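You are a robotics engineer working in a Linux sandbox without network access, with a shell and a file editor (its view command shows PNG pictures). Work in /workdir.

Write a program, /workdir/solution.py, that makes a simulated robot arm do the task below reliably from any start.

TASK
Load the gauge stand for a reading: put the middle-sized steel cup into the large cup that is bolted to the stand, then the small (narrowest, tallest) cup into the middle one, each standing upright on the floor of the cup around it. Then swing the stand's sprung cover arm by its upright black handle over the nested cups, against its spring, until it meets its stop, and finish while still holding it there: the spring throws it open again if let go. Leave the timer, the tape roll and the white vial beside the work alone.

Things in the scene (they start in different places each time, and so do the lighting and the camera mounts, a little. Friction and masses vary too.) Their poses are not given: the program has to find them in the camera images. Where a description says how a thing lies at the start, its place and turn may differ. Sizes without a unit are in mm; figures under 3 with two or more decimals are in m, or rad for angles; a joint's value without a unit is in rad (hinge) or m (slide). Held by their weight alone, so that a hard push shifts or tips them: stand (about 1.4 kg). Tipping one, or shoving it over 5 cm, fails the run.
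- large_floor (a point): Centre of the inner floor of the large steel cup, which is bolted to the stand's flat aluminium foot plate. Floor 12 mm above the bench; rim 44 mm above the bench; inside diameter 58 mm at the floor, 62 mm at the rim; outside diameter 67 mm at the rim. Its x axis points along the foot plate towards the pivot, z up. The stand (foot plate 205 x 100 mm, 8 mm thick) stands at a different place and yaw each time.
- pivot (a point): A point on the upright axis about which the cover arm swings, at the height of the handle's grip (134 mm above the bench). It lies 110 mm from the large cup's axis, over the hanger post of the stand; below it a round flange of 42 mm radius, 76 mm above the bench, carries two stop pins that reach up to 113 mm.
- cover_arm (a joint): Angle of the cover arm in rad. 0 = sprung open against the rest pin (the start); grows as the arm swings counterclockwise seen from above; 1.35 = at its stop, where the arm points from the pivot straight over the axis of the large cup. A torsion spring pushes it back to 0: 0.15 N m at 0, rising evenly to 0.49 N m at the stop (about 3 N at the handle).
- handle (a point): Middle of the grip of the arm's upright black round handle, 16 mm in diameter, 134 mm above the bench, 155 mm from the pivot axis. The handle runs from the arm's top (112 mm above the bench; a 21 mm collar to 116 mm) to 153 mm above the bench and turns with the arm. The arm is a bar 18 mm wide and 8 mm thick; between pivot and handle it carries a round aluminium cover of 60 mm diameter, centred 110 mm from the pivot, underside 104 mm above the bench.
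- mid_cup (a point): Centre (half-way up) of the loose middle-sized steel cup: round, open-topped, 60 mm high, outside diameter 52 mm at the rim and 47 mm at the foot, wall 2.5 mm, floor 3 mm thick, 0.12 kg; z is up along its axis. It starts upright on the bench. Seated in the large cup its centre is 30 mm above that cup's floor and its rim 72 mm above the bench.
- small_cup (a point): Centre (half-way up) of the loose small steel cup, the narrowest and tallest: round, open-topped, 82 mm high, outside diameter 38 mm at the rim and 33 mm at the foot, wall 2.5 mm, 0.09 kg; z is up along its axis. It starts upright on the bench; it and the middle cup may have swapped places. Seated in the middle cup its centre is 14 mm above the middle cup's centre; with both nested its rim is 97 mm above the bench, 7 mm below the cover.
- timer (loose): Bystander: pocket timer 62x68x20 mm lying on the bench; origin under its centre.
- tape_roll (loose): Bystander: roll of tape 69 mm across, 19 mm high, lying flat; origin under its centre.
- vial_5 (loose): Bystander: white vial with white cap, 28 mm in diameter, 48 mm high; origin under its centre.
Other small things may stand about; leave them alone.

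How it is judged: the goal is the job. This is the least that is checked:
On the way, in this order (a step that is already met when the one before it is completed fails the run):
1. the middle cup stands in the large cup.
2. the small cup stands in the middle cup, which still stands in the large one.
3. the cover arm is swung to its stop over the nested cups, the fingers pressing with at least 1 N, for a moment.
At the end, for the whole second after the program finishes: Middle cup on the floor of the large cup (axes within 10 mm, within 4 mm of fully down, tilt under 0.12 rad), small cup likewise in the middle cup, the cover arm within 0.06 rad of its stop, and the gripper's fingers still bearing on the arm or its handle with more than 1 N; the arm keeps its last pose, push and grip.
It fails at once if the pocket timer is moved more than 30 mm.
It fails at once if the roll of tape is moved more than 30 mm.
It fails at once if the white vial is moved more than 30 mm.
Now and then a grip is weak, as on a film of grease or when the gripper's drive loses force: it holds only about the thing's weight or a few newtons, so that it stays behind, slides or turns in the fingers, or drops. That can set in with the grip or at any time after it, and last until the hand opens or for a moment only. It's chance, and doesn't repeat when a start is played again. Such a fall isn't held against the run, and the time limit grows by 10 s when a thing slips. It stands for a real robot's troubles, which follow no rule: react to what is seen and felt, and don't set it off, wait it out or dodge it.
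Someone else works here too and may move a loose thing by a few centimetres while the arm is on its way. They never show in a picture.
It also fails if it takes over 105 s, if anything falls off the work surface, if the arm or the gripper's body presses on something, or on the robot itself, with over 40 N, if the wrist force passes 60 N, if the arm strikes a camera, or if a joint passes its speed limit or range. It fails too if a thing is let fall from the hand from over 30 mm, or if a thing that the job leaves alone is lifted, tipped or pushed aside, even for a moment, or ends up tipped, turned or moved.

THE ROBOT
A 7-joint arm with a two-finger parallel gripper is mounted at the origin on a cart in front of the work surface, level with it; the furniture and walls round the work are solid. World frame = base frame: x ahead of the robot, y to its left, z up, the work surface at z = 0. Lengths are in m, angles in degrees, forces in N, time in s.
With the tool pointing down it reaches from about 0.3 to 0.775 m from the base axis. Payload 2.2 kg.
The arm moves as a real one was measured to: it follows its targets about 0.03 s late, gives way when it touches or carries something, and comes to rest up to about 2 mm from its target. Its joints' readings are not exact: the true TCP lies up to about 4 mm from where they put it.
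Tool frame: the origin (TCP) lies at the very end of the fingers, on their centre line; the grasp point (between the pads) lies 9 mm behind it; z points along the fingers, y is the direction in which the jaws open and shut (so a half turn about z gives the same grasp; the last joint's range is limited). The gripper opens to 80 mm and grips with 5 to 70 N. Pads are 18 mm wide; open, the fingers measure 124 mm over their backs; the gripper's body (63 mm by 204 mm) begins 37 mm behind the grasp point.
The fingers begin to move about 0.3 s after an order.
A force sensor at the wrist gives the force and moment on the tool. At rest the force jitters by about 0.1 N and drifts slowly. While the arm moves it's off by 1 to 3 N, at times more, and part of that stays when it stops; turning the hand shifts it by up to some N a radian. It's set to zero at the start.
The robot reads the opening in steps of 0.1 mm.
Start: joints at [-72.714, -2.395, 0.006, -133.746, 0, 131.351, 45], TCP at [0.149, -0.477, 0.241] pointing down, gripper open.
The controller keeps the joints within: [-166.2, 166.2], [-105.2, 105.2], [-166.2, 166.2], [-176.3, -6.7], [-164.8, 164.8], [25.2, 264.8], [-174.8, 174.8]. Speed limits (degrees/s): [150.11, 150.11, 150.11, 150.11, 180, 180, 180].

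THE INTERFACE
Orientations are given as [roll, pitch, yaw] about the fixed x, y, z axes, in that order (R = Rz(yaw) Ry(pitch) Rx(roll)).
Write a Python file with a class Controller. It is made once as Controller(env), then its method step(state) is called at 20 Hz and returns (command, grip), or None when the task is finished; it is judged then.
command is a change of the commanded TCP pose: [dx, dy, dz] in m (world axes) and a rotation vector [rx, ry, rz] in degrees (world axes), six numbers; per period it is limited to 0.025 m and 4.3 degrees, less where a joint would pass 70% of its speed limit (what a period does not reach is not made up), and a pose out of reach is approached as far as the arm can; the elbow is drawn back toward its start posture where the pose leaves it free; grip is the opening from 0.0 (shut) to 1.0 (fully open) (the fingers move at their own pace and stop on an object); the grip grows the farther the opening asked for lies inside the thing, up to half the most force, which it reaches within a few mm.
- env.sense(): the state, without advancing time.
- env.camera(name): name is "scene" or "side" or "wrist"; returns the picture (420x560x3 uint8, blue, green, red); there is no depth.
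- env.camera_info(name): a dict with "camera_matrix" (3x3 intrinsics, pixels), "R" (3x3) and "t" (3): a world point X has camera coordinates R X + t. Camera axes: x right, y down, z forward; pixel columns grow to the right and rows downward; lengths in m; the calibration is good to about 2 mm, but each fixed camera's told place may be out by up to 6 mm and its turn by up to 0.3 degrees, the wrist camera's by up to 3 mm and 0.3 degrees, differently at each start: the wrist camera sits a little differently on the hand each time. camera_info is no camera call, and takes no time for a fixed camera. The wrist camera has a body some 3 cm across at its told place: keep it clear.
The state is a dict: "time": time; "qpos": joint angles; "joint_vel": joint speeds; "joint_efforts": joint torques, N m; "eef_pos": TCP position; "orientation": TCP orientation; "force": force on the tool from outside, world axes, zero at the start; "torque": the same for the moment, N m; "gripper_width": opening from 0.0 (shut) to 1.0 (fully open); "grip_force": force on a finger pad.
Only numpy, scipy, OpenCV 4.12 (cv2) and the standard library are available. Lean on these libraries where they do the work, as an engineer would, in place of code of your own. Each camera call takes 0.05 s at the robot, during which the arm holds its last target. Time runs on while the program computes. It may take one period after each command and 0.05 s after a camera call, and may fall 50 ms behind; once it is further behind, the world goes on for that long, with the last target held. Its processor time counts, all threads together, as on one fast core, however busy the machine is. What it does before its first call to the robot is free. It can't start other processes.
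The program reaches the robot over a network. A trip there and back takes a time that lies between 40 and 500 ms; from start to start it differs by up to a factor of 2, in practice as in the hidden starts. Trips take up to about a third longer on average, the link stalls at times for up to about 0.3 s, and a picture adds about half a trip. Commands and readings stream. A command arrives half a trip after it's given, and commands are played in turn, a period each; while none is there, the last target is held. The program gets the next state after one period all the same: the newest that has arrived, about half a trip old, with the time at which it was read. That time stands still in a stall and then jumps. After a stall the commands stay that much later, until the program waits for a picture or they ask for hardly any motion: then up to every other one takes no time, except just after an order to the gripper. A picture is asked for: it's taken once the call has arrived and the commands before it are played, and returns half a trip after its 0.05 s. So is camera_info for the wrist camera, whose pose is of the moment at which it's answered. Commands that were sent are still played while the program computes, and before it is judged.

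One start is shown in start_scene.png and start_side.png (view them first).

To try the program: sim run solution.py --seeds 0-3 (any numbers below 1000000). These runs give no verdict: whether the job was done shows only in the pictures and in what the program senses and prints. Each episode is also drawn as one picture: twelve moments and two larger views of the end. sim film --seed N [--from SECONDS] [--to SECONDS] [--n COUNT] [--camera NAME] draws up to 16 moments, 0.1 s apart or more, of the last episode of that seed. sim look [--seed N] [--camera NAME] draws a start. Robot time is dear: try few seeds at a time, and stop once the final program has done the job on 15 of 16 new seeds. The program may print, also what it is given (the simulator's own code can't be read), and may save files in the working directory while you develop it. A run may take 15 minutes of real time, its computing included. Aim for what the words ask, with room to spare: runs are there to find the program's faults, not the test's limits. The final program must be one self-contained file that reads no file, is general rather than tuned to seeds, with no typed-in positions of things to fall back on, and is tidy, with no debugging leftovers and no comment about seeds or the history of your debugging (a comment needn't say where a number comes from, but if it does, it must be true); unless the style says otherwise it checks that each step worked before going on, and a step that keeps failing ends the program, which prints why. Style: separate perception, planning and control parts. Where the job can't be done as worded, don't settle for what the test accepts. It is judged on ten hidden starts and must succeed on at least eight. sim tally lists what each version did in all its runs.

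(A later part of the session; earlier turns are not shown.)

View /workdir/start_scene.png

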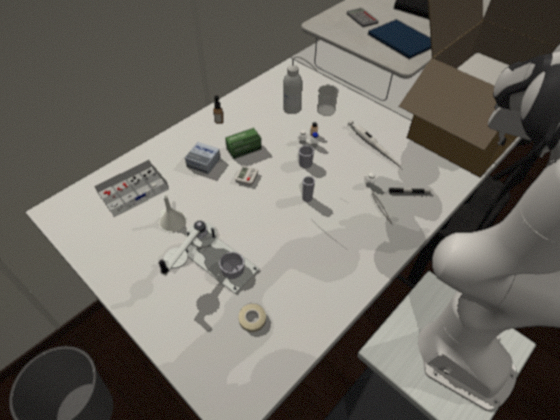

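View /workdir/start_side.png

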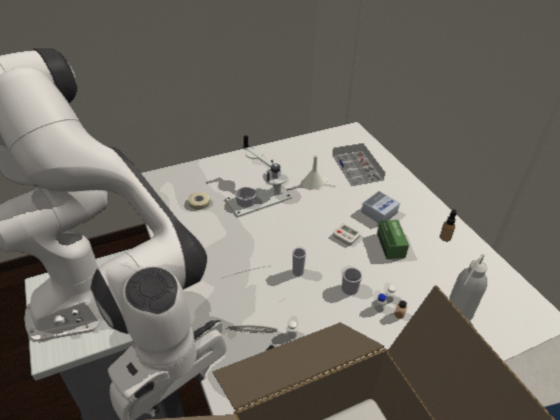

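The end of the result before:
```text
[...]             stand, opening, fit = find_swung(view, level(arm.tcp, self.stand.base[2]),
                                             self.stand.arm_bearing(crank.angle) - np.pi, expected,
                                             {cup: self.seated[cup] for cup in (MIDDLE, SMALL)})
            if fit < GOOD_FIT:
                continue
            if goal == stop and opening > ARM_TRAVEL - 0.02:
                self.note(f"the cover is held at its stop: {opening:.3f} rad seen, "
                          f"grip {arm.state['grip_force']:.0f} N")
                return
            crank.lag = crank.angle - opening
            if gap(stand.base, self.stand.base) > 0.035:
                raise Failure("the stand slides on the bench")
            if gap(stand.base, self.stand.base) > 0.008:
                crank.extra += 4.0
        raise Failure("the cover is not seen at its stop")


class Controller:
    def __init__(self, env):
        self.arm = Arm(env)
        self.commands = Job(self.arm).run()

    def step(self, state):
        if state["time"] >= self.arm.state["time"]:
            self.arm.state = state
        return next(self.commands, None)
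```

```bash
cd /workdir; ls -t pics | head -3; sim film --seed 18 --from 55 --to 56.8 --n 6 --camera scene; sim film --seed 18 --from 55 --to 56.8 --n 6 --camera side; cp pics/$(ls -t pics | grep film_ | head -1) m.png; python3 -c "
import cv2,numpy as np,pickle,glob
ims=[]
for f in sorted(glob.glob('data/p1*'))[:2]:
  rec=pickle.load(open(f,'rb'))[0]
  ims.append(np.hstack([cv2.resize(rec[0][1][0:210,320:560],None,fx=4,fy=4,interpolation=cv2.INTER_CUBIC),cv2.resize(rec[1][1][210:420,200:560],None,fx=4,fy=4,interpolation=cv2.INTER_CUBIC)]))
cv2.imwrite('m2.png',np.vstack(ims))"
```

View /workdir/m.png

View /workdir/m2.png

```text
film_29_18.png
film_28_18.png
film_27_17.png
picture: /workdir/pics/part_4_18.png
picture: /workdir/pics/part_5_18.png
```

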